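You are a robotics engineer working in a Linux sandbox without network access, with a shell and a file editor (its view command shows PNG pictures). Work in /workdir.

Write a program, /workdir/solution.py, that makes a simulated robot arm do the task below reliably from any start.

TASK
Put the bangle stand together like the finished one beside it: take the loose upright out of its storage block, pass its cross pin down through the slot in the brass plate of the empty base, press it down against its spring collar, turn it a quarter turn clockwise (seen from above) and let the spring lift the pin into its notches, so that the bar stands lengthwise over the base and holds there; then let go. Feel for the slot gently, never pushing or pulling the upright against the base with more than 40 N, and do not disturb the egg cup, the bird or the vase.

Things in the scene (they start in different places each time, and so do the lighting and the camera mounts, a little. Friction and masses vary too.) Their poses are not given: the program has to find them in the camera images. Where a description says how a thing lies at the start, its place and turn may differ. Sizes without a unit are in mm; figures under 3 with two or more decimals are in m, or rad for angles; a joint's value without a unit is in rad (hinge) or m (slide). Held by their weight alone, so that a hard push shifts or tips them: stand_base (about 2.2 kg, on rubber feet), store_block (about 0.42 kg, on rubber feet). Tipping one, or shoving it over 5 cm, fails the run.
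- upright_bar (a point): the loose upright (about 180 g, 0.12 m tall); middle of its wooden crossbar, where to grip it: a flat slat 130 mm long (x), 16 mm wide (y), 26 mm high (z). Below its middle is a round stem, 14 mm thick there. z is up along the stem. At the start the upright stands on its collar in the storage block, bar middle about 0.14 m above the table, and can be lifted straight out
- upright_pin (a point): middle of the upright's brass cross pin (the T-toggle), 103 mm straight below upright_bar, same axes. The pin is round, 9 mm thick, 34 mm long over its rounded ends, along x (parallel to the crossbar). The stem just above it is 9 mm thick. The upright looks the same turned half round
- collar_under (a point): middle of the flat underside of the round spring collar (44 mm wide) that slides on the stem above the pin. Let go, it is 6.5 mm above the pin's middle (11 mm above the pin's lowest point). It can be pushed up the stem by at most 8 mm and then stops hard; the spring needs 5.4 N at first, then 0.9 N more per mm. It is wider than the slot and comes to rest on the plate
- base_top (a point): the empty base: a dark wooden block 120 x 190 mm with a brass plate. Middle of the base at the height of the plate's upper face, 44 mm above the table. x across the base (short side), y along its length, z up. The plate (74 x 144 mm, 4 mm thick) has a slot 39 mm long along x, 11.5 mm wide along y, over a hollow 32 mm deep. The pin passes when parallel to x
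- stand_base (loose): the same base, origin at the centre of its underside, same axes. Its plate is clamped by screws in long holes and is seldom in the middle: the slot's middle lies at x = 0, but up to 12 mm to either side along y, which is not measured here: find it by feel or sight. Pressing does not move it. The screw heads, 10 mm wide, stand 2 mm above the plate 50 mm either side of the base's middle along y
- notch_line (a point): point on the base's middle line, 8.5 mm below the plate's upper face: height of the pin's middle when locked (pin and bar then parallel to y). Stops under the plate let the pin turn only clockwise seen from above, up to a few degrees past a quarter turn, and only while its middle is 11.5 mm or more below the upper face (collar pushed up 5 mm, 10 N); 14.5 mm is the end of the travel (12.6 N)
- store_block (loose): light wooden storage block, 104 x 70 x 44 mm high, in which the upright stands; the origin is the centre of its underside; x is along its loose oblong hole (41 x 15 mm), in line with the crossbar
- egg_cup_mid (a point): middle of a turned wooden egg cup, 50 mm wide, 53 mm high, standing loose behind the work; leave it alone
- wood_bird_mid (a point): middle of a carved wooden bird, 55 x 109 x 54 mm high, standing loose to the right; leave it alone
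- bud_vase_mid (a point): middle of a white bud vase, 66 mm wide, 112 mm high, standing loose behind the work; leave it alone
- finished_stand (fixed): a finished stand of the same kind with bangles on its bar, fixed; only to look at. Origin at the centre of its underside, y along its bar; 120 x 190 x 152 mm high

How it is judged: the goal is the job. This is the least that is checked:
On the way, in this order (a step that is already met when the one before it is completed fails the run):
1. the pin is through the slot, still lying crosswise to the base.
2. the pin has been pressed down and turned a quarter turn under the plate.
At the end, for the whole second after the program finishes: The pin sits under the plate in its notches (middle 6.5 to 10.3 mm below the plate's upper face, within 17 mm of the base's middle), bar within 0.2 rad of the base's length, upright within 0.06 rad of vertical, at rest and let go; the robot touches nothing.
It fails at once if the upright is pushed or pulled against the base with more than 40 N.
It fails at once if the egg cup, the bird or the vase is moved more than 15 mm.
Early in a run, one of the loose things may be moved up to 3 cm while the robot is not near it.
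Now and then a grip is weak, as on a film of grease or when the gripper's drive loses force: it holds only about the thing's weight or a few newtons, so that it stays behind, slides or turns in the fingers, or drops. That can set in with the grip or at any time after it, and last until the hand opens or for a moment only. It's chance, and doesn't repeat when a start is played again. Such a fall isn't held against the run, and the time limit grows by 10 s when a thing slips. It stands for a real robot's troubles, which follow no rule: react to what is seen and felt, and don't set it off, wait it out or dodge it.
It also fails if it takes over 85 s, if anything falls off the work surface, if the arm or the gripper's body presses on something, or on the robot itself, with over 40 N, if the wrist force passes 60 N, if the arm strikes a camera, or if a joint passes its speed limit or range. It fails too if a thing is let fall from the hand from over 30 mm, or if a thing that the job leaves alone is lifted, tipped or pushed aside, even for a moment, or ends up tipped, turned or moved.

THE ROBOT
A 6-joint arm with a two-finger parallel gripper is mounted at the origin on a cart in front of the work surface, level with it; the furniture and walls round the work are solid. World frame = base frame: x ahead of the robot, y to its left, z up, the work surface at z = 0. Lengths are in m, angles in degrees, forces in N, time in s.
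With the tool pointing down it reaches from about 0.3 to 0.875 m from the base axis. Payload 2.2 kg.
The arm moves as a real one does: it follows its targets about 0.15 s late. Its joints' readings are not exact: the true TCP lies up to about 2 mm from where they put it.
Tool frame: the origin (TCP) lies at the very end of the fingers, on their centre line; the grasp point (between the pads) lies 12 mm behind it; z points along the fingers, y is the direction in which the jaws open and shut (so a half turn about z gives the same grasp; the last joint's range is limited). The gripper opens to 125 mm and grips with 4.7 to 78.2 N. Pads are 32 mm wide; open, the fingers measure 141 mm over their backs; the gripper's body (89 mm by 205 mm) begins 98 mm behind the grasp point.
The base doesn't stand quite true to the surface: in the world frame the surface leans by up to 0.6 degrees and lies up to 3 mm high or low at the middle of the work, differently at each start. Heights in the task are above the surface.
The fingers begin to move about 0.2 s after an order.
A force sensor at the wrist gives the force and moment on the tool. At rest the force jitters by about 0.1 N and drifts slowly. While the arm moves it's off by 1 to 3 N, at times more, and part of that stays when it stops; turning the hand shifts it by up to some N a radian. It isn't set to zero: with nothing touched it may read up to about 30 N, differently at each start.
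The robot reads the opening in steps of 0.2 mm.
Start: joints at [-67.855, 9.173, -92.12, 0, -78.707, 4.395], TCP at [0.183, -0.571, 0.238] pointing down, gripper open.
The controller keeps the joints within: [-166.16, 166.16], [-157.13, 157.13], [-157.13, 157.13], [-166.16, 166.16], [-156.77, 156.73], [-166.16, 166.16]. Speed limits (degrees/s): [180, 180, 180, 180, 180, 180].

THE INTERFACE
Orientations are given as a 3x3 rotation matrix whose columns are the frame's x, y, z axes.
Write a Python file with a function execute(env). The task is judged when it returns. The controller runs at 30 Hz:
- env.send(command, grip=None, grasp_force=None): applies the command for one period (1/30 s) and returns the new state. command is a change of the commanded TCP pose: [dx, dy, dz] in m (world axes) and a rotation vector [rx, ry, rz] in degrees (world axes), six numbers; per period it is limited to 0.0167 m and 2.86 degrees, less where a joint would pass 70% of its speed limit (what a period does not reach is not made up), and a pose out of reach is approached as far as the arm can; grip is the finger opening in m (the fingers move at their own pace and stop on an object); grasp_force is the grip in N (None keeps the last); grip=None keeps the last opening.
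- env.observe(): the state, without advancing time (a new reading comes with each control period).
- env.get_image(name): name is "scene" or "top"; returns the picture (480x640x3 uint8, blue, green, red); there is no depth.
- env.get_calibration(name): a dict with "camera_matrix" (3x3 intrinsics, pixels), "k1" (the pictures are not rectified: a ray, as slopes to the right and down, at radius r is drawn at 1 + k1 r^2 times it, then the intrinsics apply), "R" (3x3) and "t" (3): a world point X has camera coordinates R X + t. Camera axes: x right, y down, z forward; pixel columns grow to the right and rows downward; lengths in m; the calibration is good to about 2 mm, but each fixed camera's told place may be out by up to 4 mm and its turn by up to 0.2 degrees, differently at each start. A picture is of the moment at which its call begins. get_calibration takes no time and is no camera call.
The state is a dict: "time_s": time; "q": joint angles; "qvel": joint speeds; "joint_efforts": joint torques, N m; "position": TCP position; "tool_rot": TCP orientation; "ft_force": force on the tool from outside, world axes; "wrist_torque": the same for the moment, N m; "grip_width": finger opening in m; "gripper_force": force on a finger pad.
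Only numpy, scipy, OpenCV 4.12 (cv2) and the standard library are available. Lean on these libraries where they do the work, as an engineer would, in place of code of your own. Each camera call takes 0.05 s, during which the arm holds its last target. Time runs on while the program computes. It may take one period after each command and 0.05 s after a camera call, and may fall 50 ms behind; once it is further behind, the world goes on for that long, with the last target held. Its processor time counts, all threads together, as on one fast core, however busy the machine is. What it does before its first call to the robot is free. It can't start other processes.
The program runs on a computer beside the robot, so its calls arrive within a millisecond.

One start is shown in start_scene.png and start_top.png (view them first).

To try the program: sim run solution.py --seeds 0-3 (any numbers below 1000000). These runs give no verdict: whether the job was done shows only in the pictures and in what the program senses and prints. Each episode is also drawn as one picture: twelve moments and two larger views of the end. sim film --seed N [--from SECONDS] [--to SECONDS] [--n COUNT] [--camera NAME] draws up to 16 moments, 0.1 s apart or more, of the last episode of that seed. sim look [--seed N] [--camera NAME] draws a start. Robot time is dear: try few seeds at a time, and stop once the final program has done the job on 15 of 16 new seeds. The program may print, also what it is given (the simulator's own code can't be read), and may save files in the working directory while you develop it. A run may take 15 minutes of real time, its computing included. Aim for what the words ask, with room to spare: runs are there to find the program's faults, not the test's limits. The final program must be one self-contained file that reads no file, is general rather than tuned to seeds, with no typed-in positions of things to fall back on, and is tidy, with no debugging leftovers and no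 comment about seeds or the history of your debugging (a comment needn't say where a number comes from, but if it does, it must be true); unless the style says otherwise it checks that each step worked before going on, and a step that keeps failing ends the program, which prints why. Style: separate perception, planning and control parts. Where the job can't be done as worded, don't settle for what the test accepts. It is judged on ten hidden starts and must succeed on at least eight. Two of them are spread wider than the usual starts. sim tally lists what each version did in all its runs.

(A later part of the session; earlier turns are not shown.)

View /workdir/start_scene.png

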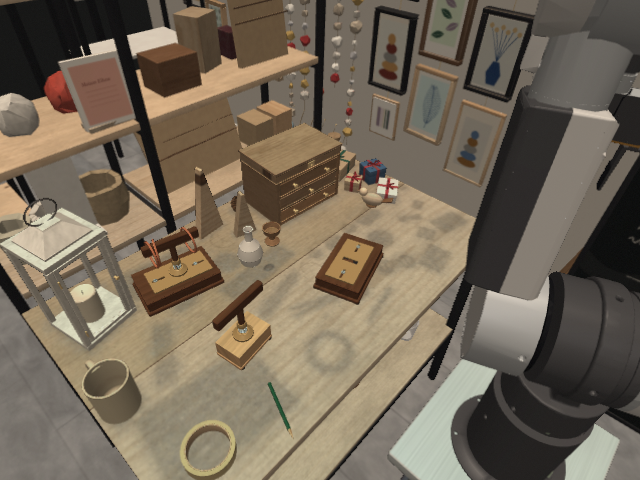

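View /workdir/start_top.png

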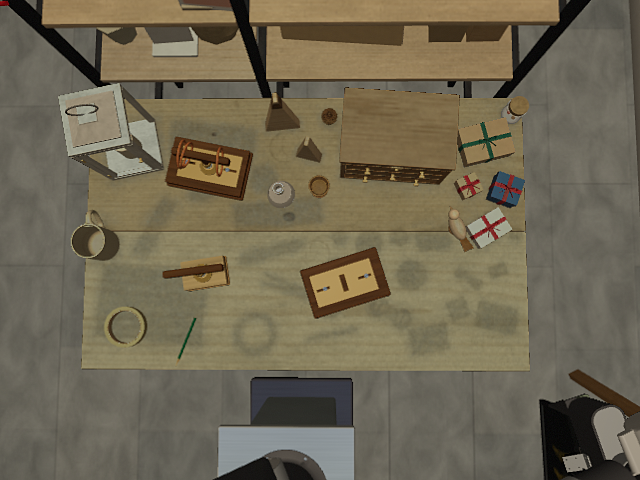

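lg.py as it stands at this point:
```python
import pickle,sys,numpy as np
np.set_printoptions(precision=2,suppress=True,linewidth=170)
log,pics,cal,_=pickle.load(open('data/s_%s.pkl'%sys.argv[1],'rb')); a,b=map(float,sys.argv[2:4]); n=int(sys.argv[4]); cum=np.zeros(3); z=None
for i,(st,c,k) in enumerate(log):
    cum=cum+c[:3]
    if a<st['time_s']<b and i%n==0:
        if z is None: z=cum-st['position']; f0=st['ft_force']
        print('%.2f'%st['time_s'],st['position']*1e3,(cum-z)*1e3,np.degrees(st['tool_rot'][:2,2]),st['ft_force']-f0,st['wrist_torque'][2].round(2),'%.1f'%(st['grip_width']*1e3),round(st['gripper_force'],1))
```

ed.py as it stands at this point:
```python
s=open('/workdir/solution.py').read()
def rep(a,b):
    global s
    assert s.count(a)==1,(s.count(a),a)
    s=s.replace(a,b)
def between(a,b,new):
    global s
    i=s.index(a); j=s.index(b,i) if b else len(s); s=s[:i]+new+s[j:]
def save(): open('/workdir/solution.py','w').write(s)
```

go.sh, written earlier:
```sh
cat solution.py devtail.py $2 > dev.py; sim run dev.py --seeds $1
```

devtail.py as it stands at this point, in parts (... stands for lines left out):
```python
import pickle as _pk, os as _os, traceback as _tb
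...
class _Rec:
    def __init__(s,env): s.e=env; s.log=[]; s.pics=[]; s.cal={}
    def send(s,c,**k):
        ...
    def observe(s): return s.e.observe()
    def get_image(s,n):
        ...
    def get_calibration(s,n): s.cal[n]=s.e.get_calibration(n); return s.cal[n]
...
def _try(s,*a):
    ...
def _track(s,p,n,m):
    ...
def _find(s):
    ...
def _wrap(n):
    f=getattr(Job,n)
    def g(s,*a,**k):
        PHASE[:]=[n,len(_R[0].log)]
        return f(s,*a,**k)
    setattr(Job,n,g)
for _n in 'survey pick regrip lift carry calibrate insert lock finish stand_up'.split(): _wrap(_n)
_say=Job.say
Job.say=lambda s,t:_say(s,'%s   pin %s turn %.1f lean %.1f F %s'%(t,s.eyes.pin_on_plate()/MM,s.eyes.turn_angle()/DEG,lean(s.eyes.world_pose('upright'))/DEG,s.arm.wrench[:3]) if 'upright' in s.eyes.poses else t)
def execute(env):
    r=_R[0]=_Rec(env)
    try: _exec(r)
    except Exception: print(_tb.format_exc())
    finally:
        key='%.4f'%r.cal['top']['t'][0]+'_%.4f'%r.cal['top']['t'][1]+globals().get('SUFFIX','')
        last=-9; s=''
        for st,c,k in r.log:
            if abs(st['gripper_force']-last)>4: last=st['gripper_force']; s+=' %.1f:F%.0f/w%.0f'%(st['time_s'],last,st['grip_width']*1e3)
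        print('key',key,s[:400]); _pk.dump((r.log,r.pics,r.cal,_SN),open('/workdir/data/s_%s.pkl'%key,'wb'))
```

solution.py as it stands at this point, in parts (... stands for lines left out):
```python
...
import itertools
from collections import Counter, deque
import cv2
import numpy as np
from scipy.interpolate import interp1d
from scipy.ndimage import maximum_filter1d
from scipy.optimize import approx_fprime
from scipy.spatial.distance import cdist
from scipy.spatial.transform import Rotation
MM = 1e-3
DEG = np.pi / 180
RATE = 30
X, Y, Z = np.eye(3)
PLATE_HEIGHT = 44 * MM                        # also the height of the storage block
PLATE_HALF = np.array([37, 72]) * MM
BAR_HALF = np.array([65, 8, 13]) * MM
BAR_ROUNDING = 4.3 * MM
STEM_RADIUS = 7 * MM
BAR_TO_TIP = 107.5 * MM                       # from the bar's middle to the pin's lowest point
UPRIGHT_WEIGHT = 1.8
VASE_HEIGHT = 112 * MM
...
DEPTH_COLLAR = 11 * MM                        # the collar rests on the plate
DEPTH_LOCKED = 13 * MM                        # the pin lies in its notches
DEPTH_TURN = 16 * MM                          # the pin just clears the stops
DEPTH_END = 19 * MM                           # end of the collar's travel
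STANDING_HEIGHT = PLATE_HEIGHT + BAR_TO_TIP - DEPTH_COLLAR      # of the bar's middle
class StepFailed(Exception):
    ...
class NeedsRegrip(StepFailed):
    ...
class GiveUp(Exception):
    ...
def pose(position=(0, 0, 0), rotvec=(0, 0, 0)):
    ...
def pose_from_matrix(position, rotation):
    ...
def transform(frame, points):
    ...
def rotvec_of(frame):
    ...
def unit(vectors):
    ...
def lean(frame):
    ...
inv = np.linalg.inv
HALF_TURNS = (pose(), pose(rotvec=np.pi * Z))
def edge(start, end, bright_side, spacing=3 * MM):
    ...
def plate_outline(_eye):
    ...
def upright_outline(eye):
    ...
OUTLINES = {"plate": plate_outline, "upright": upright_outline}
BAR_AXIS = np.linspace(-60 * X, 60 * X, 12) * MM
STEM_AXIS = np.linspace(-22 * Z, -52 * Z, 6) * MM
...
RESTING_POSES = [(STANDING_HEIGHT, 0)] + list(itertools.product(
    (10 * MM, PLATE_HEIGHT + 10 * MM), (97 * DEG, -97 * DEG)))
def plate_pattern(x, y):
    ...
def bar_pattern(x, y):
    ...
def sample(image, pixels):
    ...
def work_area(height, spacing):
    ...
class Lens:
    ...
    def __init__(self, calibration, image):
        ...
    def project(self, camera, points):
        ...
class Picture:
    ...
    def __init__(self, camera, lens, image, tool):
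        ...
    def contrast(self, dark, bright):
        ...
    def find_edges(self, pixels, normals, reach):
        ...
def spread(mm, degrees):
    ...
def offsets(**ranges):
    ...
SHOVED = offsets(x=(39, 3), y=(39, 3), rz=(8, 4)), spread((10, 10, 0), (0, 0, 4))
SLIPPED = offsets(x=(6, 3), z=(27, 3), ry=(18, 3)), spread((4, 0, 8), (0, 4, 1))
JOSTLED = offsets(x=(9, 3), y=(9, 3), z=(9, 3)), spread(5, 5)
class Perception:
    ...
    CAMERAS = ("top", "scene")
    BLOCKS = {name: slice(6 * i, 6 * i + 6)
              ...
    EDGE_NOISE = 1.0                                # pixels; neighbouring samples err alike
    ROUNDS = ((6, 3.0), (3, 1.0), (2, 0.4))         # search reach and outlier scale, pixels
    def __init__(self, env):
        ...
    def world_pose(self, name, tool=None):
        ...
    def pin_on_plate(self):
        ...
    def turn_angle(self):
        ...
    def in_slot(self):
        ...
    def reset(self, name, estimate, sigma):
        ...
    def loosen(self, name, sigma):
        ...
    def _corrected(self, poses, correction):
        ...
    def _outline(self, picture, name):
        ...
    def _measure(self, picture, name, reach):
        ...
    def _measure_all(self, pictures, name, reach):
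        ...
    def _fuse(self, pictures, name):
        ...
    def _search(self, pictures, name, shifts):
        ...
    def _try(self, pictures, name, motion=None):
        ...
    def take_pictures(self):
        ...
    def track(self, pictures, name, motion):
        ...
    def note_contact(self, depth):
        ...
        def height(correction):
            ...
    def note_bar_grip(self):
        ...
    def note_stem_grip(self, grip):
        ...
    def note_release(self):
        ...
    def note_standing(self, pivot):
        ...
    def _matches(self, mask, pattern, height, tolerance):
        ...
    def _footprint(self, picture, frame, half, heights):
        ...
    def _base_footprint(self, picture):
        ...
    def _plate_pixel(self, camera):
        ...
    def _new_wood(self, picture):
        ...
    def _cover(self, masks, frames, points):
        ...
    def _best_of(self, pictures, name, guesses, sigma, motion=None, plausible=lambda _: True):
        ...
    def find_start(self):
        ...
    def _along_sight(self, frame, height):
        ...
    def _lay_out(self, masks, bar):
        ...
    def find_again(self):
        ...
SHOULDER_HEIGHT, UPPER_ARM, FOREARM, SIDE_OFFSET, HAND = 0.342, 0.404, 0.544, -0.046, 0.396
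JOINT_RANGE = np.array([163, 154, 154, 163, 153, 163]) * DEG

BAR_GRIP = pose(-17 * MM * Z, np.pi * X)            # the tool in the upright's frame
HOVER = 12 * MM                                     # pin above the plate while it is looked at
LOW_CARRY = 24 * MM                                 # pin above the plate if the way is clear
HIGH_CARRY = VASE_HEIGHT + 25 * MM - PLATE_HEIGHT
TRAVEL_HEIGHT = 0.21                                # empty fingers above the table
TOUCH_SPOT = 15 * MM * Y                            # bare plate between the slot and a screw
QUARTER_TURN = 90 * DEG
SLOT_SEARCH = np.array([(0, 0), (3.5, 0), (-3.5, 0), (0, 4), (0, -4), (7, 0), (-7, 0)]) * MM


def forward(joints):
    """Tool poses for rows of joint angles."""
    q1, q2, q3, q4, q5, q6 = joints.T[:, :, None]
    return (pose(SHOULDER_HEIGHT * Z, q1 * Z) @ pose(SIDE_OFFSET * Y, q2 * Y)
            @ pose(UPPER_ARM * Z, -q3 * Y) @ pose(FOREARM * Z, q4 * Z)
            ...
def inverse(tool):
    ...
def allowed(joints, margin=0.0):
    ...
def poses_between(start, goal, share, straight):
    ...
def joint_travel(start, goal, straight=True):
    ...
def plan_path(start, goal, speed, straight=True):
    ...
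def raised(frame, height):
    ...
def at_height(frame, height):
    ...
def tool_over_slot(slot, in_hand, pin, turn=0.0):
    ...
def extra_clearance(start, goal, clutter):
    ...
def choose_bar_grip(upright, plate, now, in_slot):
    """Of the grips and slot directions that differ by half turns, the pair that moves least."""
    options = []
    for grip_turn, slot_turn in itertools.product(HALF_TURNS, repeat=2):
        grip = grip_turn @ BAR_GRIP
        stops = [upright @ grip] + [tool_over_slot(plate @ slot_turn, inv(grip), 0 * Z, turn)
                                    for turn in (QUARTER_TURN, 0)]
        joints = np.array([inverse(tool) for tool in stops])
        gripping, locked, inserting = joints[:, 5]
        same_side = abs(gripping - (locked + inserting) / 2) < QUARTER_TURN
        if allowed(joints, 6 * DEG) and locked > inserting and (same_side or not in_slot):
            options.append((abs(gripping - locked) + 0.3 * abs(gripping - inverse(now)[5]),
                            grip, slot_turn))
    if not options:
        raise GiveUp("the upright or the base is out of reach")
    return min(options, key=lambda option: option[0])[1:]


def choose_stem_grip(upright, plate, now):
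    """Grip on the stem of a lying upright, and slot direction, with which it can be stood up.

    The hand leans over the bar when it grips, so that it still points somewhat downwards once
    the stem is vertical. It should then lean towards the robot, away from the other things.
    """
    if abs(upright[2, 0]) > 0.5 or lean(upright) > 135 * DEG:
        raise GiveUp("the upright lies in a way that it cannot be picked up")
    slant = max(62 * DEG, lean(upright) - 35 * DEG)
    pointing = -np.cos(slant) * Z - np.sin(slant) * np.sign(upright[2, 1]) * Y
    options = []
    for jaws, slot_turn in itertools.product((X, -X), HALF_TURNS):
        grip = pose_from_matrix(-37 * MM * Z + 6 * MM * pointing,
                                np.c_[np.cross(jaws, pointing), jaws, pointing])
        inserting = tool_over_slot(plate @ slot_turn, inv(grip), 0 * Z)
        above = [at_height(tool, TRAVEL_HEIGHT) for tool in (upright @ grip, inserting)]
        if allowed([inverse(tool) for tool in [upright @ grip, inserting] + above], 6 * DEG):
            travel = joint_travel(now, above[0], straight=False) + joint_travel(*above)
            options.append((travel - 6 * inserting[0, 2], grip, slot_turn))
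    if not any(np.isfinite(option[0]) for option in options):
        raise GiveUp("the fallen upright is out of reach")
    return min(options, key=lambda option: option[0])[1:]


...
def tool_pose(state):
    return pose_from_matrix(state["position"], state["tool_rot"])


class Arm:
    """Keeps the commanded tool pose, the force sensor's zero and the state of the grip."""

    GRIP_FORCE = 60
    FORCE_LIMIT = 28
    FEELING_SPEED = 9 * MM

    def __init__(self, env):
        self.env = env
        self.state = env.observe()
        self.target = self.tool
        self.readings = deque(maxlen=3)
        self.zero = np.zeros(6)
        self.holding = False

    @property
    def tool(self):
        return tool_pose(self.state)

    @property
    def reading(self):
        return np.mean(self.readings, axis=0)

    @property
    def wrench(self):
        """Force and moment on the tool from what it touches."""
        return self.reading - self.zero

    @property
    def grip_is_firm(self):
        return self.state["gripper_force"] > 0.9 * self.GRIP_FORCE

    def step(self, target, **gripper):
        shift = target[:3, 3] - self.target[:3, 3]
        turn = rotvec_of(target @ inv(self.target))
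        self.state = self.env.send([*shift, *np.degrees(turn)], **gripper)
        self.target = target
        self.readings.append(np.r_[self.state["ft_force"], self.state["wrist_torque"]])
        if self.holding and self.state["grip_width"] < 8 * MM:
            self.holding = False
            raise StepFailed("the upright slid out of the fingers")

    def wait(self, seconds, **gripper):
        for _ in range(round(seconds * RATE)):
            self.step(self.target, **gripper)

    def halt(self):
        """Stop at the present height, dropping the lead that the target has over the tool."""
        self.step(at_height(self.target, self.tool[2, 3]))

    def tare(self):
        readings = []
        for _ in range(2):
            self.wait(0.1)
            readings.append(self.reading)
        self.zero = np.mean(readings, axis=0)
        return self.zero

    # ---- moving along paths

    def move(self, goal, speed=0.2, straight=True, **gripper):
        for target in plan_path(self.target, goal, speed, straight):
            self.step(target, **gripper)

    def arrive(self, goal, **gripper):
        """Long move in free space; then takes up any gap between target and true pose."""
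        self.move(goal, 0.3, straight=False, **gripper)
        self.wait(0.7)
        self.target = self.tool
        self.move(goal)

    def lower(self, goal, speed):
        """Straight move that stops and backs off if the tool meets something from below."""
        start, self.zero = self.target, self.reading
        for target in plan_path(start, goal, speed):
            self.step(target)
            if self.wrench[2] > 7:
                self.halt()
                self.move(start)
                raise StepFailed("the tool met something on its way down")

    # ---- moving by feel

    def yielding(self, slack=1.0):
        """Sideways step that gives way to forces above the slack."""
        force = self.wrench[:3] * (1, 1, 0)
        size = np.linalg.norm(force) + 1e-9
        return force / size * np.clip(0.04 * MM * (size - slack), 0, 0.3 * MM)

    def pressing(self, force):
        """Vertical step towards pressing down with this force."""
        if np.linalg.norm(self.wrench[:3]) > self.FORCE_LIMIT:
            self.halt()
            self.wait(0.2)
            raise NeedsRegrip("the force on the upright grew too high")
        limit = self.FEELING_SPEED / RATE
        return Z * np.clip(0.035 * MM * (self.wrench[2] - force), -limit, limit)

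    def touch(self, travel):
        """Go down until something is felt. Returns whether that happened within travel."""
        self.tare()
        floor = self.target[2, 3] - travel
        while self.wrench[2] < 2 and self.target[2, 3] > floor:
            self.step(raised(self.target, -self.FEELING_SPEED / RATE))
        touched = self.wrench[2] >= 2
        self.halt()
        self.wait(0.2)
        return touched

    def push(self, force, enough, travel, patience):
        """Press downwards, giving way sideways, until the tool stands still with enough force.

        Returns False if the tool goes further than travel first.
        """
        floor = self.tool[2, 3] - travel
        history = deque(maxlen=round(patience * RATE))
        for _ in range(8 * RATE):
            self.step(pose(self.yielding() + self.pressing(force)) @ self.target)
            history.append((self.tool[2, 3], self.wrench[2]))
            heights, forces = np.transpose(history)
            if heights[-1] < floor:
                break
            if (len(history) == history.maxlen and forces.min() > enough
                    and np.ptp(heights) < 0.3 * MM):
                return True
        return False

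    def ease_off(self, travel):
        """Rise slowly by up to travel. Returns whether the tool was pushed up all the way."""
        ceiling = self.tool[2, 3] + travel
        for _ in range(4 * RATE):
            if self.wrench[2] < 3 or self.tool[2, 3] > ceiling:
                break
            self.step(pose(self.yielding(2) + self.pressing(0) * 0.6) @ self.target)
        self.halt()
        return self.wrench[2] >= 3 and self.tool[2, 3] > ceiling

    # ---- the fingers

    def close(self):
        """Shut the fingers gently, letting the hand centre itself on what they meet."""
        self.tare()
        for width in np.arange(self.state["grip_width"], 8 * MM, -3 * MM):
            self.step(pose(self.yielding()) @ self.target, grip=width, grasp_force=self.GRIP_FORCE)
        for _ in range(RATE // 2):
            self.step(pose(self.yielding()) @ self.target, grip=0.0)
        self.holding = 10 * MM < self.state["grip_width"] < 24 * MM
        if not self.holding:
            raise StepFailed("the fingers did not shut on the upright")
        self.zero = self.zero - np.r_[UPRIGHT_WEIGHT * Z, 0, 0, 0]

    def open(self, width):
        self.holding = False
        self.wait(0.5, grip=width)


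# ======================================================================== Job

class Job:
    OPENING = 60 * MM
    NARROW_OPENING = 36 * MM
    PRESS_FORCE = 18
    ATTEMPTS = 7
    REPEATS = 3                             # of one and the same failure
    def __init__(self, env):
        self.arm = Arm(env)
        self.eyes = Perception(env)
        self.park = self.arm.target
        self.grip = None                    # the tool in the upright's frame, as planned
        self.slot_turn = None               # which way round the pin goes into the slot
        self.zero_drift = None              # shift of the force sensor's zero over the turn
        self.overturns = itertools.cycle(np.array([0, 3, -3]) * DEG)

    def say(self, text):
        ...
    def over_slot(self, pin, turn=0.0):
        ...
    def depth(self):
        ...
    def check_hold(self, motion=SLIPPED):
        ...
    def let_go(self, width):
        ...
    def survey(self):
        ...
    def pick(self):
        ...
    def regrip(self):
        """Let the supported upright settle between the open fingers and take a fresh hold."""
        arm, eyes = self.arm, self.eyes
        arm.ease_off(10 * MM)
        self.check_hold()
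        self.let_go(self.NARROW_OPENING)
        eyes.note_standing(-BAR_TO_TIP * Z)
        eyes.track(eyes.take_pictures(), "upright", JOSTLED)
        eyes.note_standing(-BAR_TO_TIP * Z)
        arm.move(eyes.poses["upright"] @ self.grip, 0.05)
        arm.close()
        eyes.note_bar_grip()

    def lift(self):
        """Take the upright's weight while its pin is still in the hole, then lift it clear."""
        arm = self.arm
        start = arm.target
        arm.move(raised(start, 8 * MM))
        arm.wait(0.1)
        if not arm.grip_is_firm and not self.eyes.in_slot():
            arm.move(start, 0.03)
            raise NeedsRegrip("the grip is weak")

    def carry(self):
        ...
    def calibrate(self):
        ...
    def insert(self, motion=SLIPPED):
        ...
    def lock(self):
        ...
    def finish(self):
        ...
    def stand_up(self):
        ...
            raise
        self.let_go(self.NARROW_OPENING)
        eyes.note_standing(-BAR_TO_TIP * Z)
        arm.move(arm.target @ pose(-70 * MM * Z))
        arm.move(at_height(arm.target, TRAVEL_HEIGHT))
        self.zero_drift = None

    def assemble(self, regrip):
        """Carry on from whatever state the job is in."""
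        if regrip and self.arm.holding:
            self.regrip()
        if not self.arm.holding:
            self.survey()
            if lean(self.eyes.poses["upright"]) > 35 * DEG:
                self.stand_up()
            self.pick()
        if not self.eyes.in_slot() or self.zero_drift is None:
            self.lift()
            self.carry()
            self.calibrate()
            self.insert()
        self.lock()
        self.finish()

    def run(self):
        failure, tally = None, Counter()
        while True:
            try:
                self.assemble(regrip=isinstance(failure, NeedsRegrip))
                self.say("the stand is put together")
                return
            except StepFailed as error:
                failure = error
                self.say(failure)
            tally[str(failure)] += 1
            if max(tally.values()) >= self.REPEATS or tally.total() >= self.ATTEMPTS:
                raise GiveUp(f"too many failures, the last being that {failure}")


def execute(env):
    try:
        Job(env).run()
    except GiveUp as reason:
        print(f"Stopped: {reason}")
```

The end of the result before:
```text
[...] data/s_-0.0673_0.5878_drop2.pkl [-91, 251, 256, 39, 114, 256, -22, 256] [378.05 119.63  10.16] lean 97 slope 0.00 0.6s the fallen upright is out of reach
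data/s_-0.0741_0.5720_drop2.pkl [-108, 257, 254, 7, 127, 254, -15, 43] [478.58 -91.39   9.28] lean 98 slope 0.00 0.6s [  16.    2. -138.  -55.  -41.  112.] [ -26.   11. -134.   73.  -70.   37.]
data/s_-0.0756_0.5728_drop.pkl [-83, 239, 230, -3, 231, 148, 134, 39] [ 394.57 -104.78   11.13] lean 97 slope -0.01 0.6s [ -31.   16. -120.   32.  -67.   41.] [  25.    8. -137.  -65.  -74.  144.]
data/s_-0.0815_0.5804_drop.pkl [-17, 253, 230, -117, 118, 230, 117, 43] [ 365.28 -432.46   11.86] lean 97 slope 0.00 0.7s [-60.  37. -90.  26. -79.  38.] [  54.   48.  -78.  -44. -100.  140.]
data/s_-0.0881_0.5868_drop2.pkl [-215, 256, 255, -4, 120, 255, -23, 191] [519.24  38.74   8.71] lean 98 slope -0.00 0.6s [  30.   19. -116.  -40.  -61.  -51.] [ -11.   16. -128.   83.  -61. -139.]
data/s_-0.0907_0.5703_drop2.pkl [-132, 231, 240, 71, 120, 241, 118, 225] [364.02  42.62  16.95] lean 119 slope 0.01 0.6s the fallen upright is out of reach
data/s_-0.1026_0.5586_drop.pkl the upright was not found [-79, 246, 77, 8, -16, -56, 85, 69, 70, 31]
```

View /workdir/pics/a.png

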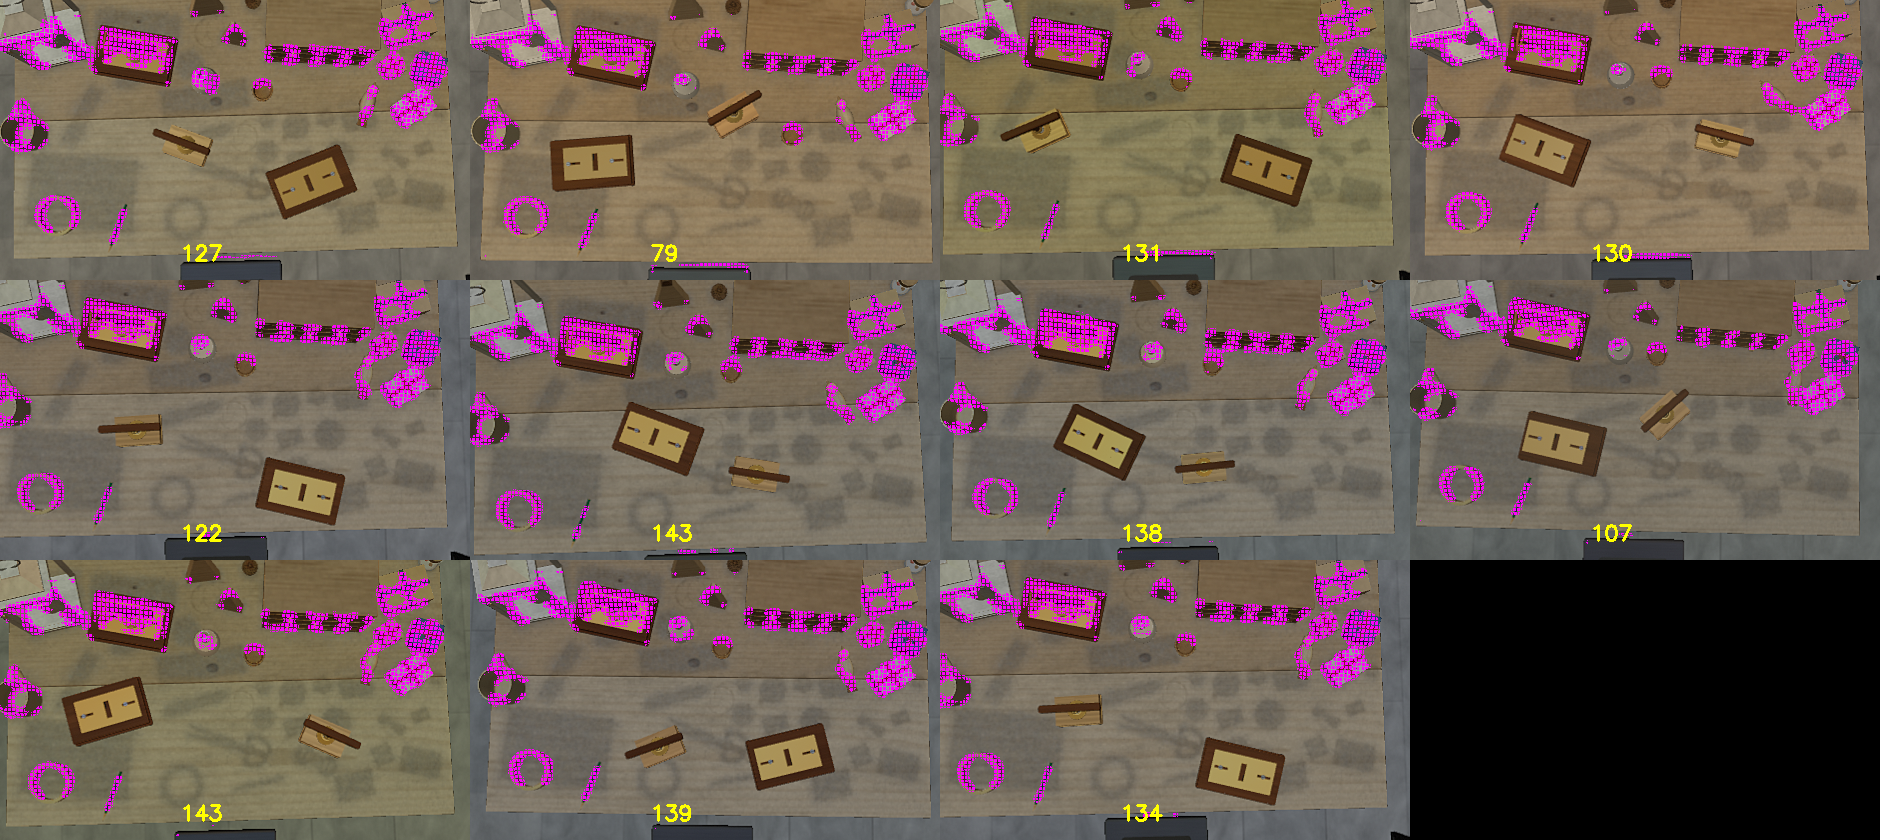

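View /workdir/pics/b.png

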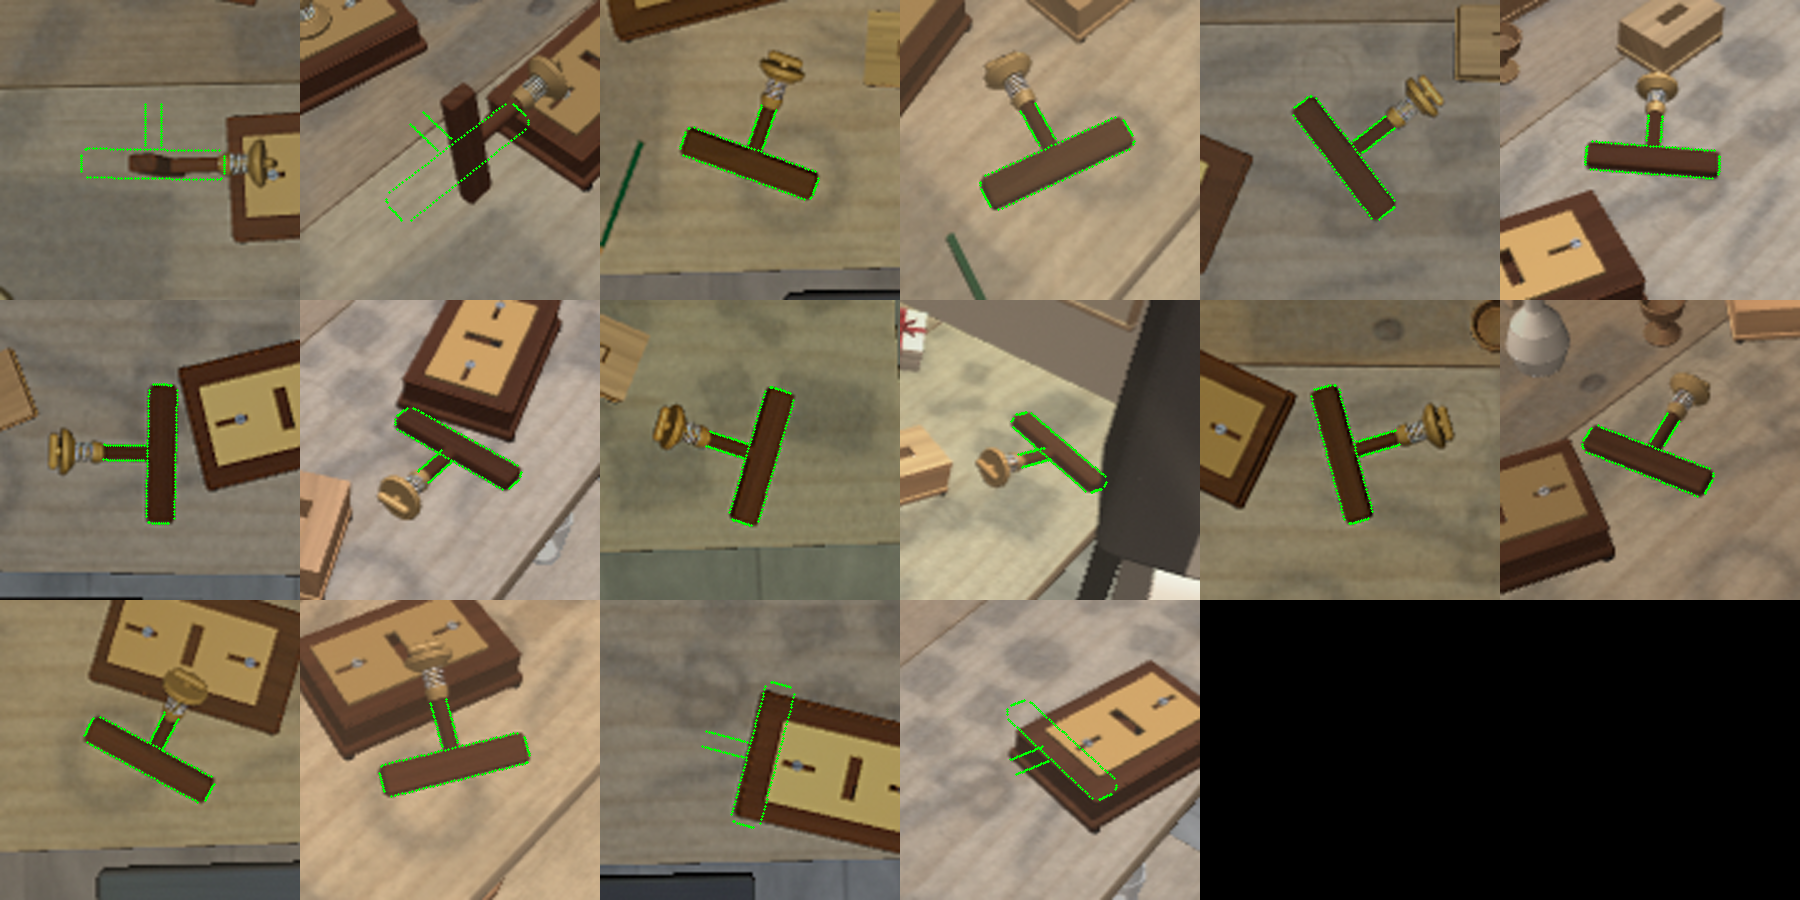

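```bash
cd /workdir; python3 lg.py -0.0663_0.5636_drop2 6.0 13.2 4 | cut -c1-150; python3 - <<'E'
from ed import *
between('    slant = max(62','    if not any(np.isfinite','''    options = []
    for slant, jaws, slot_turn in itertools.product(STEM_SLANTS, (X, -X), HALF_TURNS):
        pointing = -np.cos(slant) * Z - np.sin(slant) * np.sign(upright[2, 1]) * Y
        grip = pose_from_matrix(-37 * MM * Z + 6 * MM * pointing,
                                np.c_[np.cross(jaws, pointing), jaws, pointing])
        stops = [upright @ grip, tool_over_slot(plate @ slot_turn, inv(grip), 0 * Z)]
        above = [at_height(tool, TRAVEL_HEIGHT) for tool in stops]
        if (lean(upright) - slant < 40 * DEG
                and allowed([inverse(tool) for tool in stops + above], 4 * DEG)):
            travel = joint_travel(now, above[0], straight=False) + joint_travel(*above)
            options.append((travel + 8 * slant - 6 * stops[1][0, 2], grip, slot_turn))
''')
rep('''QUARTER_TURN = 90 * DEG
''','''QUARTER_TURN = 90 * DEG
STEM_SLANTS = np.array([62, 73, 84]) * DEG          # between the hand and a fallen stem
''')
rep('''        if self.holding and self.state["grip_width"] < 8 * MM:
''','''        self.slack_periods = (self.slack_periods + 1) * (self.state["gripper_force"] < 0.2)
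        if self.holding and (self.state["grip_width"] < 8 * MM or self.slack_periods > RATE / 2):
''')
rep('''        self.holding = False

    @property
    def tool(''','''        self.holding = False
        self.slack_periods = 0              # periods in a row without force on the pads

    @property
    def tool(''')
rep('''        arm.ease_off(10 * MM)
        self.check_hold()
        self.let_go(self.NARROW_OPENING)
''','''        arm.ease_off(10 * MM)
        try:
            self.check_hold()
        finally:
            self.let_go(self.NARROW_OPENING)
''')
between('    def lift(self)','    def carry','''    def test_grip(self):
        """Take the upright's weight while its pin is still in the hole, and feel the grip.

        A grip that stays weak after two fresh holds is used as it is.
        """
        arm, complaint = self.arm, "the grip is weak"
        start = arm.target
        arm.move(raised(start, 8 * MM))
        arm.wait(0.1)
        if not arm.grip_is_firm and self.failures[complaint] < 2:
            arm.move(start, 0.03)
            raise NeedsRegrip(complaint)

''')
between('    def assemble','def execute','''    def assemble(self, regrip):
        """Carry on from whatever state the job is in."""
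        fresh_grip = regrip or not self.arm.holding
        if not self.arm.holding:
            self.survey()
            if lean(self.eyes.poses["upright"]) > 35 * DEG:
                self.stand_up()
            self.pick()
        elif regrip:
            self.regrip()
        if not self.eyes.in_slot() or self.zero_drift is None:
            if fresh_grip:
                self.test_grip()
            self.carry()
            self.calibrate()
            self.insert()
        self.lock()
        self.finish()

    def run(self):
        failure = None
        while (max(self.failures.values(), default=0) < self.REPEATS
               and sum(self.failures.values()) < self.ATTEMPTS):
            try:
                self.assemble(regrip=isinstance(failure, NeedsRegrip))
                self.say("the stand is put together")
                return
            except StepFailed as error:
                failure = error
                self.failures[str(failure)] += 1
                self.say(failure)
        raise GiveUp(f"too many failures, the last being that {failure}")


''')
rep('''        self.overturns =''','''        self.failures = Counter()
        self.overturns =''')
rep("    REPEATS = 3 ","    REPEATS = 4 ")
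rep("ATTEMPTS = 7","ATTEMPTS = 8")
rep("np.array([0, 3, -3])","np.array([0, 0, 3, -3])")
save()
E
sed -i 's/regrip lift carry/regrip test_grip carry/' devtail.py; python3 off4.py | cut -c1-220
cat > h_weak.py <<'E'

SUFFIX='_weak'; _D={'n':0,'on':False,'done':False}
_PLAN={'-0.0745_0.5839':('calibrate',40,'weak'),'-0.0819_0.5538':('lock',85,'gap'),'-0.0680_0.5695':('calibrate',60,'gap'),'-0.0762_0.5646':('test_grip',0,'stay')}
def HOOK(r,c,k):
    ph,when,kind=_PLAN['%.4f'%r.cal['top']['t'][0]+'_%.4f'%r.cal['top']['t'][1]]
    if not _D['done'] and not _D['on'] and PHASE[0]==ph and len(r.log)-PHASE[1]>=when:
        _D['on']=True; print('FAULT',kind,'at',r.log[-1][0]['time_s'])
    if _D['on']:
        _D['n']+=1
        if (k.get('grip') or 0)>0.03: _D['on']=False; _D['done']=True
        elif kind=='weak': k=dict(k,grip=0.0,grasp_force=4.7)
        elif kind=='gap':
            k=dict(k,grip=0.0175 if _D['n']<6 else 0.0)
            if _D['n']>=6: _D['on']=False; _D['done']=True
        elif kind=='stay': k=dict(k,grip=0.017)
    return c,k
E
bash go.sh 0-3 h_weak.py | cut -c1-200
```

```text
6.12 [ 544.34 -181.2   124.8 ] [ 544.34 -181.2   124.8 ] [0.02 0.01] [0. 0. 0.] 0.39 15.8 59.9
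6.26 [ 544.37 -181.22  124.81] [ 544.34 -181.2   124.8 ] [0.02 0.01] [ 0.12 -0.07 -0.66] 0.39 15.8 59.9
6.39 [ 544.33 -181.19  124.8 ] [ 544.34 -181.2   124.8 ] [0.02 0.02] [ 0.2  -0.18 -0.57] 0.39 15.8 40.2
6.53 [ 544.37 -181.19  124.84] [ 544.34 -181.2   126.44] [0.02 0.02] [ 0.31 -0.1  -0.58] 0.38 15.8 40.0
6.66 [ 544.01 -181.08  124.95] [ 544.34 -181.2   131.15] [-0.02  0.03] [ 1.64 -0.82 -3.43] 0.38 15.8 40.0
6.79 [ 542.88 -180.79  128.52] [ 544.34 -181.2   132.8 ] [-0.15  0.06] [ 1.16 -0.65 -2.61] 0.38 15.8 40.0
6.92 [ 544.59 -181.25  132.14] [ 544.34 -181.2   132.55] [0.07 0.01] [ 0.29 -0.34 -2.34] 0.39 15.8 40.0
7.06 [ 544.26 -181.12  132.1 ] [ 544.34 -181.2   130.8 ] [0.02 0.02] [ 0.6  -0.51 -2.76] 0.38 15.8 40.0
7.19 [ 544.6  -181.23  132.05] [ 544.34 -181.2   128.1 ] [0.06 0.01] [ 0.22 -0.28 -1.99] 0.38 15.8 40.0
7.33 [ 545.51 -181.45  129.82] [ 544.34 -181.2   125.73] [ 0.15 -0.01] [ 0.59 -0.76 -2.45] 0.37 15.8 40.0
7.46 [ 544.64 -181.26  126.45] [ 544.34 -181.2   124.8 ] [0.04 0.02] [ 0.26 -0.42 -2.28] 0.38 15.8 40.0
7.69 [ 544.54 -181.21  125.82] [ 544.34 -181.2   126.9 ] [0.03 0.02] [ 0.49 -0.4  -2.39] 0.39 15.8 40.0
7.83 [ 544.51 -181.25  126.16] [ 544.34 -181.2   126.9 ] [0.03 0.01] [ 0.69 -0.16 -0.81] 0.38 18.9 0.0
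7.96 [ 544.38 -181.21  126.59] [ 544.34 -181.2   126.9 ] [0.03 0.01] [ 0.41 -0.56 -0.83] 0.38 34.7 0.0
8.09 [ 544.44 -181.23  126.78] [ 544.34 -181.2   126.9 ] [0.04 0.01] [ 0.61 -0.51 -0.88] 0.39 35.9 0.0
8.32 [ 544.3  -181.22  126.74] [ 544.55 -181.28  126.29] [0.02 0.01] [ 0.53 -0.43 -0.95] 0.38 36.1 0.0
8.46 [ 544.34 -181.19  126.76] [ 544.88 -181.41  125.31] [0.03 0.01] [ 0.92 -0.49 -0.9 ] 0.38 36.1 0.0
8.59 [ 544.46 -181.27  126.08] [ 544.94 -181.43  125.15] [0.02 0.01] [ 0.64 -0.35 -1.24] 0.37 36.1 0.0
8.72 [ 544.75 -181.44  125.51] [ 544.94 -181.43  125.15] [ 0.03 -0.01] [ 0.75 -0.58 -0.65] 0.38 36.1 0.0
8.86 [ 544.86 -181.53  125.3 ] [ 544.94 -181.43  125.15] [ 0.04 -0.02] [ 0.65 -0.67 -0.84] 0.37 36.1 0.0
8.99 [ 544.91 -181.58  125.22] [ 544.94 -181.43  125.15] [ 0.04 -0.02] [ 0.56 -0.69 -0.96] 0.38 34.7 0.0
9.12 [ 544.95 -181.6   125.2 ] [ 544.94 -181.43  125.15] [ 0.04 -0.03] [ 0.59 -0.65 -0.79] 0.38 24.0 0.0
9.26 [ 544.89 -181.56  125.15] [ 544.94 -181.43  125.15] [ 0.04 -0.02] [ 0.46 -0.28 -1.76] 0.37 15.8 60.0
9.39 [ 544.93 -181.56  125.15] [ 544.94 -181.43  125.15] [ 0.04 -0.02] [ 0.39 -0.63 -0.99] 0.38 15.8 60.0
9.53 [ 544.84 -181.52  125.17] [ 544.94 -181.43  125.15] [ 0.03 -0.02] [ 0.53 -0.38 -0.3 ] 0.39 16.0 31.5
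9.66 [ 544.84 -181.5   125.15] [ 544.94 -181.43  126.8 ] [ 0.03 -0.01] [ 0.24 -0.27 -0.62] 0.38 16.0 31.4
9.79 [ 545.19 -181.63  125.69] [ 544.94 -181.43  131.5 ] [ 0.05 -0.02] [ 1.13 -0.44 -2.76] 0.38 16.0 31.4
9.93 [ 545.38 -181.7   130.4 ] [ 544.94 -181.43  133.15] [ 0.07 -0.04] [ 0.69 -0.67 -2.1 ] 0.38 16.0 31.4
10.06 [ 545.55 -181.81  132.84] [ 544.94 -181.43  132.91] [ 0.11 -0.05] [ 0.39 -0.29 -2.4 ] 0.38 16.0 31.4
10.19 [ 545.33 -181.74  132.82] [ 544.94 -181.43  131.15] [ 0.09 -0.04] [ 0.6  -0.4  -2.79] 0.39 16.0 31.4
10.32 [ 545.59 -181.81  132.8 ] [ 544.94 -181.43  128.45] [ 0.11 -0.05] [-0.12 -0.62 -2.18] 0.39 16.0 31.4
10.46 [ 545.65 -181.68  130.01] [ 544.94 -181.43  126.08] [ 0.11 -0.04] [ 0.27 -0.14 -1.79] 0.38 16.0 31.4
10.59 [ 545.31 -181.71  126.76] [ 544.94 -181.43  125.15] [ 0.08 -0.04] [ 0.57 -0.8  -2.38] 0.37 16.0 31.4
10.82 [ 545.26 -181.54  126.1 ] [ 544.94 -181.43  127.2 ] [ 0.06 -0.04] [ 0.74 -0.17 -2.81] 0.38 16.0 31.4
10.96 [ 545.13 -181.55  126.49] [ 544.94 -181.43  127.2 ] [ 0.05 -0.04] [ 0.41 -0.22 -1.04] 0.38 19.1 0.0
11.09 [ 545.06 -181.53  126.94] [ 544.94 -181.43  127.2 ] [ 0.05 -0.04] [ 0.37 -0.18 -0.95] 0.37 34.7 0.0
11.22 [ 545.06 -181.52  127.1 ] [ 544.94 -181.43  127.2 ] [ 0.06 -0.04] [ 0.79 -0.39 -0.79] 0.37 35.9 0.0
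11.46 [ 544.93 -181.51  127.07] [ 545.11 -181.52  126.61] [ 0.04 -0.04] [ 0.65 -0.43 -0.93] 0.37 36.1 0.0
11.59 [ 544.95 -181.51  127.09] [ 545.37 -181.65  125.66] [ 0.04 -0.04] [ 0.5  -0.43 -1.  ] 0.38 36.1 0.0
11.72 [ 544.8  -181.46  126.39] [ 545.41 -181.67  125.5 ] [-0.01 -0.03] [ 0.43 -0.37 -1.12] 0.38 36.1 0.0
11.86 [ 545.17 -181.55  125.82] [ 545.41 -181.67  125.5 ] [ 0.01 -0.03] [ 0.82 -0.64 -1.09] 0.38 36.1 0.0
11.99 [ 545.25 -181.57  125.56] [ 545.41 -181.67  125.5 ] [ 0.02 -0.03] [ 0.86 -0.7  -1.22] 0.37 36.1 0.0
12.12 [ 545.31 -181.58  125.48] [ 545.41 -181.67  125.5 ] [ 0.02 -0.03] [ 0.74 -0.6  -1.12] 0.37 34.7 0.0
12.26 [ 545.67 -181.69  125.69] [ 545.41 -181.67  125.5 ] [ 0.06 -0.05] [ 0.71 -0.55 -1.06] 0.38 24.0 0.0
12.39 [ 545.57 -181.59  125.64] [ 545.41 -181.67  125.5 ] [ 0.04 -0.04] [ 0.3  -0.22 -0.81] 0.37 15.8 60.0
12.53 [ 545.57 -181.62  125.63] [ 545.41 -181.67  125.5 ] [ 0.04 -0.04] [ 0.64 -0.39 -0.68] 0.38 15.8 60.0
12.66 [ 545.57 -181.6   125.65] [ 545.41 -181.67  125.5 ] [ 0.04 -0.04] [ 0.5  -0.3  -0.79] 0.38 15.8 60.0
12.79 [ 545.57 -181.62  125.65] [ 545.41 -181.67  127.15] [ 0.04 -0.04] [ 0.4  -0.25 -0.97] 0.38 15.8 60.0
12.93 [ 545.61 -181.59  126.02] [ 545.41 -181.67  131.85] [ 0.03 -0.02] [ 0.82 -0.35 -3.16] 0.38 15.8 60.0
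13.06 [ 545.86 -181.66  130.71] [ 545.41 -181.67  133.5 ] [ 0.06 -0.03] [ 0.47 -1.2  -1.85] 0.37 15.8 60.0
13.19 [ 545.98 -181.69  133.13] [ 545.41 -181.67  135.08] [ 0.09 -0.04] [ 0.28 -0.7  -2.49] 0.38 15.8 60.0
data/s_-0.0663_0.5636_drop2.pkl the upright was not found [-65, 231, -41, -34, -138, -166, -124, -83]
data/s_-0.0673_0.5878_drop2.pkl [-91, 251, 256, 39, 114, 256, -22, 256] [378.05 119.63  10.16] lean 97 slope 0.00 0.7s [  40.  -14. -146.  -32.  -41.   84.] [  50.   50.  -82.  -51. -103.  -37.]
data/s_-0.0741_0.5720_drop2.pkl [-108, 257, 254, 7, 127, 254, -15, 43] [478.58 -91.39   9.28] lean 98 slope 0.00 0.6s [  17.    2. -138.  -57.  -42.  115.] [ -25.   10. -135.   72.  -69.   39.]
data/s_-0.0756_0.5728_drop.pkl [-83, 239, 230, -3, 231, 148, 134, 39] [ 394.57 -104.78   11.13] lean 97 slope -0.01 0.6s [ -31.   16. -120.   32.  -67.   41.] [  25.    8. -137.  -65.  -74.  144.]
data/s_-0.0815_0.5804_drop.pkl [-17, 253, 230, -117, 118, 230, 117, 43] [ 365.28 -432.46   11.86] lean 97 slope 0.00 0.7s [-60.  37. -90.  26. -79.  38.] [  54.   48.  -78.  -44. -100.  140.]
data/s_-0.0881_0.5868_drop2.pkl [-215, 256, 255, -4, 120, 255, -23, 191] [519.24  38.74   8.71] lean 98 slope -0.00 0.8s [  31.   20. -116.  -40.  -61.  -51.] [ -11.   15. -128.   82.  -60. -138.]
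data/s_-0.0907_0.5703_drop2.pkl [-132, 231, 240, 71, 120, 241, 118, 225] [364.02  42.62  16.95] lean 119 slope 0.01 0.7s the fallen upright is out of reach
data/s_-0.1026_0.5586_drop.pkl the upright was not found [-79, 246, 77, 8, -16, -56, 85, 69, 70, 31]
seed 0: ran (35.2 s, 0.63 s of it while the program computed)
  peaks (forces smoothed over 0.04 s; joint_speed as a share of its limit): {'wrist_N': 19.8, 'joint_speed': 0.43}
  printed:
            [4.1 upright sup [63, 62] d [0.03 0.02 0.06] [-0.01  0.   -0.  ] pin [  87.26 -326.84  -12.22]]
            [9.8 plate sup [84, 203] d [  1.08 -17.37   0.36] [ 0.05 -0.03  0.01] pin [-1.5  17.08 23.96]]
      9.7 s  the base has moved   pin [-1.5  17.08 23.96] turn 90.0 lean 0.1 F [ 3.34 -0.8  -0.09]
            [9.9 upright sup [75, 76] d [-1.14  0.    0.38] [-0.   -0.3  -0.02] pin [-2.45 16.53 24.49]]
    FAULT weak at 11.2083
            [11.5 upright sup [73, 73] d [-0.02  0.    0.11] [-0.   -0.04  0.02] pin [-0.07  0.54 12.14]]
            [12.8 upright sup [37, 38] d [ 0.72 -0.    0.18] [ 0.   -0.01  0.05] pin [-0.5   0.1  12.14]]
            [14.2 upright sup [71, 69] d [0.1  0.   0.13] [-0.01 -0.02 -0.  ] pin [ -0.04 -14.86  12.15]]
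            [16.2 upright sup [77, 77] d [ 0.03 -0.    0.12] [-0.01 -0.04 -0.  ] pin [  0.68 -14.58   0.04]]
     19.5 s  the pin is through the slot   pin [  0.69   0.6  -11.03] turn -0.0 lean 0.2 F [-1.14  0.22  6.07]
     21.2 s  the upright slipped while it was pressed   pin [  2.04   0.72 -22.15] turn -0.0 lean 0.4 F [-0.73  0.58 12.31]
            [23.5 upright sup [42, 73] d [1.2  0.   5.35] [-0.01 -0.36 -0.11] pin [ -4.04  -0.31 -10.34]]
     23.4 s  the upright has shifted in the fingers   pin [ -4.04  -0.31 -10.34] turn 0.1 lean 0.4 F [0.37 0.4  2.47]
            [24.1 upright sup [70, 71] d [-0.59  0.02  0.08] [-0.09 -0.01 -0.01] pin [ -3.46  -0.16 -10.25]]
     32.2 s  the pin has risen into its notches   pin [ -0.65  -0.03 -14.14] turn 89.8 lean 0.3 F [1.31 0.6  8.65]
            [33.8 upright sup [137, 137] d [-0.9  -0.35  1.22] [ 0.09 -0.04 -0.16] pin [ -0.48  -0.87 -13.09]]
     33.7 s  the stand is put together   pin [ -0.48  -0.87 -13.09] turn 90.0 lean 0.2 F [-0.04  0.05  1.76]
    key -0.0745_0.5839_weak  0.6:F0/w125 6.6:F14/w16 6.6:F60/w16 11.2:F5/w16 23.7:F0/w19 25.2:F60/w16 32.4:F0/w19
seed 1: ran (37.64 s, 0.51 s of it while the program computed)
  peaks (forces smoothed over 0.04 s; joint_speed as a share of its limit): {'wrist_N': 19.04, 'joint_speed': 0.42}
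  printed:
            [5.2 upright sup [125, 125] d [-0.04 -0.02 -0.06] [-0.02  0.    0.01] pin [  78.92 -517.45  -10.41]]
            [11.8 plate sup [21, 109] d [-24.93   1.46   0.01] [-0.   -0.01  0.13] pin [24.91 -2.31 24.05]]
     11.6 s  the base has moved   pin [24.91 -2.31 24.05] turn 90.1 lean 0.0 F [-3.18 -1.51 -0.39]
            [11.9 upright sup [71, 71] d [-0.34  0.03 -1.99] [-0.   -0.03  0.04] pin [25.67 -2.96 21.76]]
            [13.6 upright sup [73, 72] d [-0.1 -0.  -0.1] [-0.   -0.16  0.02] pin [ 0.25 -0.09 11.93]]
            [14.9 upright sup [22, 23] d [-0.3   0.01  0.02] [ 0.   -0.   -0.02] pin [-0.09 -0.22 12.15]]
            [16.3 upright sup [57, 57] d [-0.85  0.   -0.06] [-0.01  0.03  0.03] pin [-0.61 13.82 11.84]]
            [18.5 upright sup [60, 61] d [-0.01 -0.   -0.02] [ 0.   -0.02  0.01] pin [ 0.51 13.82 -0.09]]
     21.6 s  the pin is through the slot   pin [  0.14  -0.28 -10.94] turn -0.0 lean 0.1 F [0.1  0.21 0.57]
     23.0 s  the upright slipped while it was pressed   pin [ -1.45  -0.21 -22.24] turn 0.0 lean 0.2 F [0.75 1.46 8.63]
            [24.7 upright sup [20, 60] d [ 0.97 -0.    7.72] [ 0.   -0.72  0.01] pin [  3.92  -0.87 -11.11]]
     24.6 s  the upright has shifted in the fingers   pin [  3.92  -0.87 -11.11] turn -0.0 lean 0.9 F [ 0.58 -0.05  1.59]
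            [25.3 upright sup [55, 52] d [-0.96 -0.58  0.01] [-0.02 -0.28  0.09] pin [  3.49  -1.49 -11.06]]
    FAULT gap at 29.6083
     29.9 s  the upright slipped while it was turned   pin [  1.56  -0.91 -21.69] turn 34.4 lean 0.2 F [ 0.96 -0.15  8.36]
            [30.1 upright sup [12, 4] d [-0.03 -0.07  0.  ] [-0.   -0.01 -0.02] pin [  2.13  -1.24 -22.57]]
            [30.7 upright sup [52, 53] d [-0.04  0.27  0.01] [-0.02 -0.01 -0.36] pin [  2.26  -1.02 -22.56]]
     32.1 s  the upright slipped while it was pressed   pin [  2.27  -0.99 -22.57] turn 40.5 lean 0.0 F [-0.17 -0.09  1.56]
            [32.2 upright sup [14, 16] d [-0.   -0.02 -0.01] [-0.    0.01 -0.02] pin [  2.21  -1.01 -22.55]]
            [32.8 upright sup [53, 55] d [ 0.01  0.12 -0.  ] [-0.03 -0.01 -0.15] pin [  2.28  -0.95 -22.55]]
     34.2 s  the upright slipped while it was pressed   pin [  2.25  -0.96 -22.56] turn 40.6 lean 0.0 F [0.22 0.14 1.68]
            [34.3 upright sup [16, 15] d [-0.01  0.01  0.  ] [-0.    0.01 -0.01] pin [  2.22  -0.92 -22.54]]
            [34.9 upright sup [52, 54] d [ 0.04  0.08 -0.03] [-0.02 -0.01 -0.16] pin [  2.28  -0.92 -22.56]]
     36.3 s  the upright slipped while it was pressed   pin [  2.19  -1.02 -22.57] turn 40.8 lean 0.0 F [-0.09  0.06  1.92]
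    Stopped: too many failures, the last being that the upright slipped while it was pressed
    key -0.0819_0.5538_weak  0.5:F0/w125 7.6:F5/w16 7.6:F60/w16 25.0:F0/w19 26.4:F60/w16 29.8:F0/w17 30.1:F60/w16 30.3:F0/w19 31.7:F60/w16 32.4:F0/w19 33.8:F60/w16 34.6:F0/w19 36.0:F60/w16
seed 2: ran (34.65 s, 0.45 s of it while the program computed)
  peaks (forces smoothed over 0.04 s; joint_speed as a share of its limit): {'wrist_N': 20.03, 'joint_speed': 0.55}
  printed:
            [4.4 upright sup [153, 151] d [-0.08 -0.27 -0.06] [ 0.02 -0.03 -0.  ] pin [186.16 231.66  -7.85]]
            [10.1 plate sup [-37, 103] d [17.3   5.02  0.16] [-0.06 -0.01 -0.07] pin [-17.36  -4.28  24.18]]
     10.0 s  the base has moved   pin [-17.36  -4.28  24.18] turn 49.9 lean 0.1 F [ 0.67  1.48 -0.34]
            [10.2 upright sup [52, 50] d [-2.29 -0.07 -0.49] [-0.02  0.04  0.02] pin [-13.99  -4.04  23.67]]
            [12.2 upright sup [19, 18] d [-0.13  0.02 -0.05] [-0.    0.04  0.02] pin [-0.7   0.14 11.62]]
    FAULT gap at 12.3
            [13.5 upright sup [9, 57] d [ -0.03  -0.02 -12.92] [-0.01 -0.46 -0.  ] pin [ 0.39  1.   -0.57]]
     13.4 s  the upright has shifted in the fingers   pin [ 0.39  1.   -0.57] turn 45.0 lean 0.2 F [-0.   -0.19 -0.02]
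            [14.8 upright sup [98, 98] d [-0.07 -0.04  0.46] [-0.01 -0.03 -0.05] pin [ -0.58 -14.15  12.4 ]]
            [16.9 upright sup [98, 97] d [0.02 0.   0.12] [-0.   -0.03 -0.03] pin [  0.35 -14.86   0.02]]
     20.2 s  the pin is through the slot   pin [  0.59  -0.13 -11.3 ] turn -0.0 lean 0.3 F [-0.34  0.67  4.37]
     21.5 s  the upright slipped while it was pressed   pin [  0.12  -0.03 -22.14] turn -0.0 lean 0.3 F [-0.73  0.26  8.5 ]
            [23.1 upright sup [35, 82] d [ 0.02 -0.    7.88] [-0.    0.26 -0.09] pin [ -0.51   0.6  -10.54]]
     23.0 s  the upright has shifted in the fingers   pin [ -0.51   0.6  -10.54] turn 0.1 lean 0.3 F [ 0.67 -1.32  1.02]
            [23.7 upright sup [71, 71] d [0.42 0.26 0.36] [-0.02  0.12 -0.02] pin [ -0.71   0.39 -10.19]]
     31.6 s  the pin has risen into its notches   pin [ -0.33   0.34 -14.09] turn 90.0 lean 0.4 F [ 1.68 -1.81  7.85]
            [33.3 upright sup [66, 65] d [-0.98 -0.18  0.4 ] [0.01 0.03 0.12] pin [ -0.2   -0.78 -13.71]]
     33.2 s  the stand is put together   pin [ -0.2   -0.78 -13.71] turn 89.8 lean 0.4 F [-0.44  0.25  1.44]
    key -0.0680_0.5695_weak  0.4:F0/w125 6.8:F13/w16 6.8:F60/w16 12.5:F0/w17 12.7:F60/w16 12.9:F47/w16 12.9:F31/w16 21.0:F60/w16 23.4:F0/w19 24.8:F60/w16 31.9:F0/w19
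seed 3: ran (32.15 s, 0.62 s of it while the program computed)
  peaks (forces smoothed over 0.04 s; joint_speed as a share of its limit): {'wrist_N': 19.7, 'joint_speed': 0.42}
  printed:
            [3.5 upright sup [102, 102] d [-0.09 -0.04 -0.02] [-0.01 -0.03  0.02] pin [-168.34  386.51  -11.05]]
    FAULT stay at 6.35
      7.4 s  the grip is weak   pin [-168.42  386.56   -9.45] turn 84.6 lean 0.1 F [-0.69 -0.05  1.86]
            [7.5 upright sup [80, 81] d [ 0.06  0.01 -0.35] [-0.01 -0.04  0.03] pin [-167.72  386.44  -10.57]]
            [8.1 upright sup [72, 72] d [-0.23  0.06 -0.21] [-0.05 -0.11  0.02] pin [-167.78  386.43  -10.75]]
            [12.8 plate sup [-15, 190] d [-22.48   0.2    0.2 ] [-0.01  0.05 -0.05] pin [22.28  0.06 23.84]]
     12.7 s  the base has moved   pin [22.28  0.06 23.84] turn 90.0 lean 0.1 F [ 0.18  0.03 -0.01]
            [12.8 upright sup [95, 95] d [-0.74 -0.04 -1.53] [0.01 0.08 0.05] pin [21.67  1.27 22.4 ]]
            [14.5 upright sup [91, 91] d [ 0.02 -0.   -0.04] [ 0.   -0.01 -0.  ] pin [ 0.11 -0.27 11.83]]
            [15.9 upright sup [73, 74] d [ 0.75  0.05 -0.05] [-0.01 -0.03  0.01] pin [ 0.26 -0.06 11.89]]
            [17.2 upright sup [54, 55] d [ 0.15 -0.03  0.13] [-0.   -0.02  0.02] pin [ 0.71 14.64 11.96]]
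            [19.3 upright sup [53, 54] d [-0.01 -0.01  0.03] [ 0.   -0.02 -0.  ] pin [ 0.07 14.68 -0.08]]
     22.7 s  the pin is through the slot   pin [ -0.29  -0.54 -11.25] turn -0.0 lean 0.3 F [-1.15 -0.19  6.47]
     29.1 s  the pin has risen into its notches   pin [  1.22   0.87 -14.08] turn 90.0 lean 0.6 F [1.97 0.78 8.74]
            [30.8 upright sup [161, 161] d [ 0.05 -0.32  0.92] [ 0.01  0.06 -0.04] pin [  0.91   0.93 -13.21]]
     30.7 s  the stand is put together   pin [  0.91   0.93 -13.21] turn 90.0 lean 0.5 F [-0.01  0.17  1.77]
    key -0.0762_0.5646_weak  0.6:F0/w125 6.0:F12/w16 6.0:F60/w16 6.2:F56/w16 6.2:F49/w16 6.6:F0/w16 9.2:F60/w16 29.4:F0/w19
seed 0 drawn, picture: /workdir/pics/film_29_0.png
seed 1 drawn, picture: /workdir/pics/film_29_1.png
seed 2 drawn, picture: /workdir/pics/film_29_2.png
seed 3 drawn, picture: /workdir/pics/film_29_3.png
4 run
```

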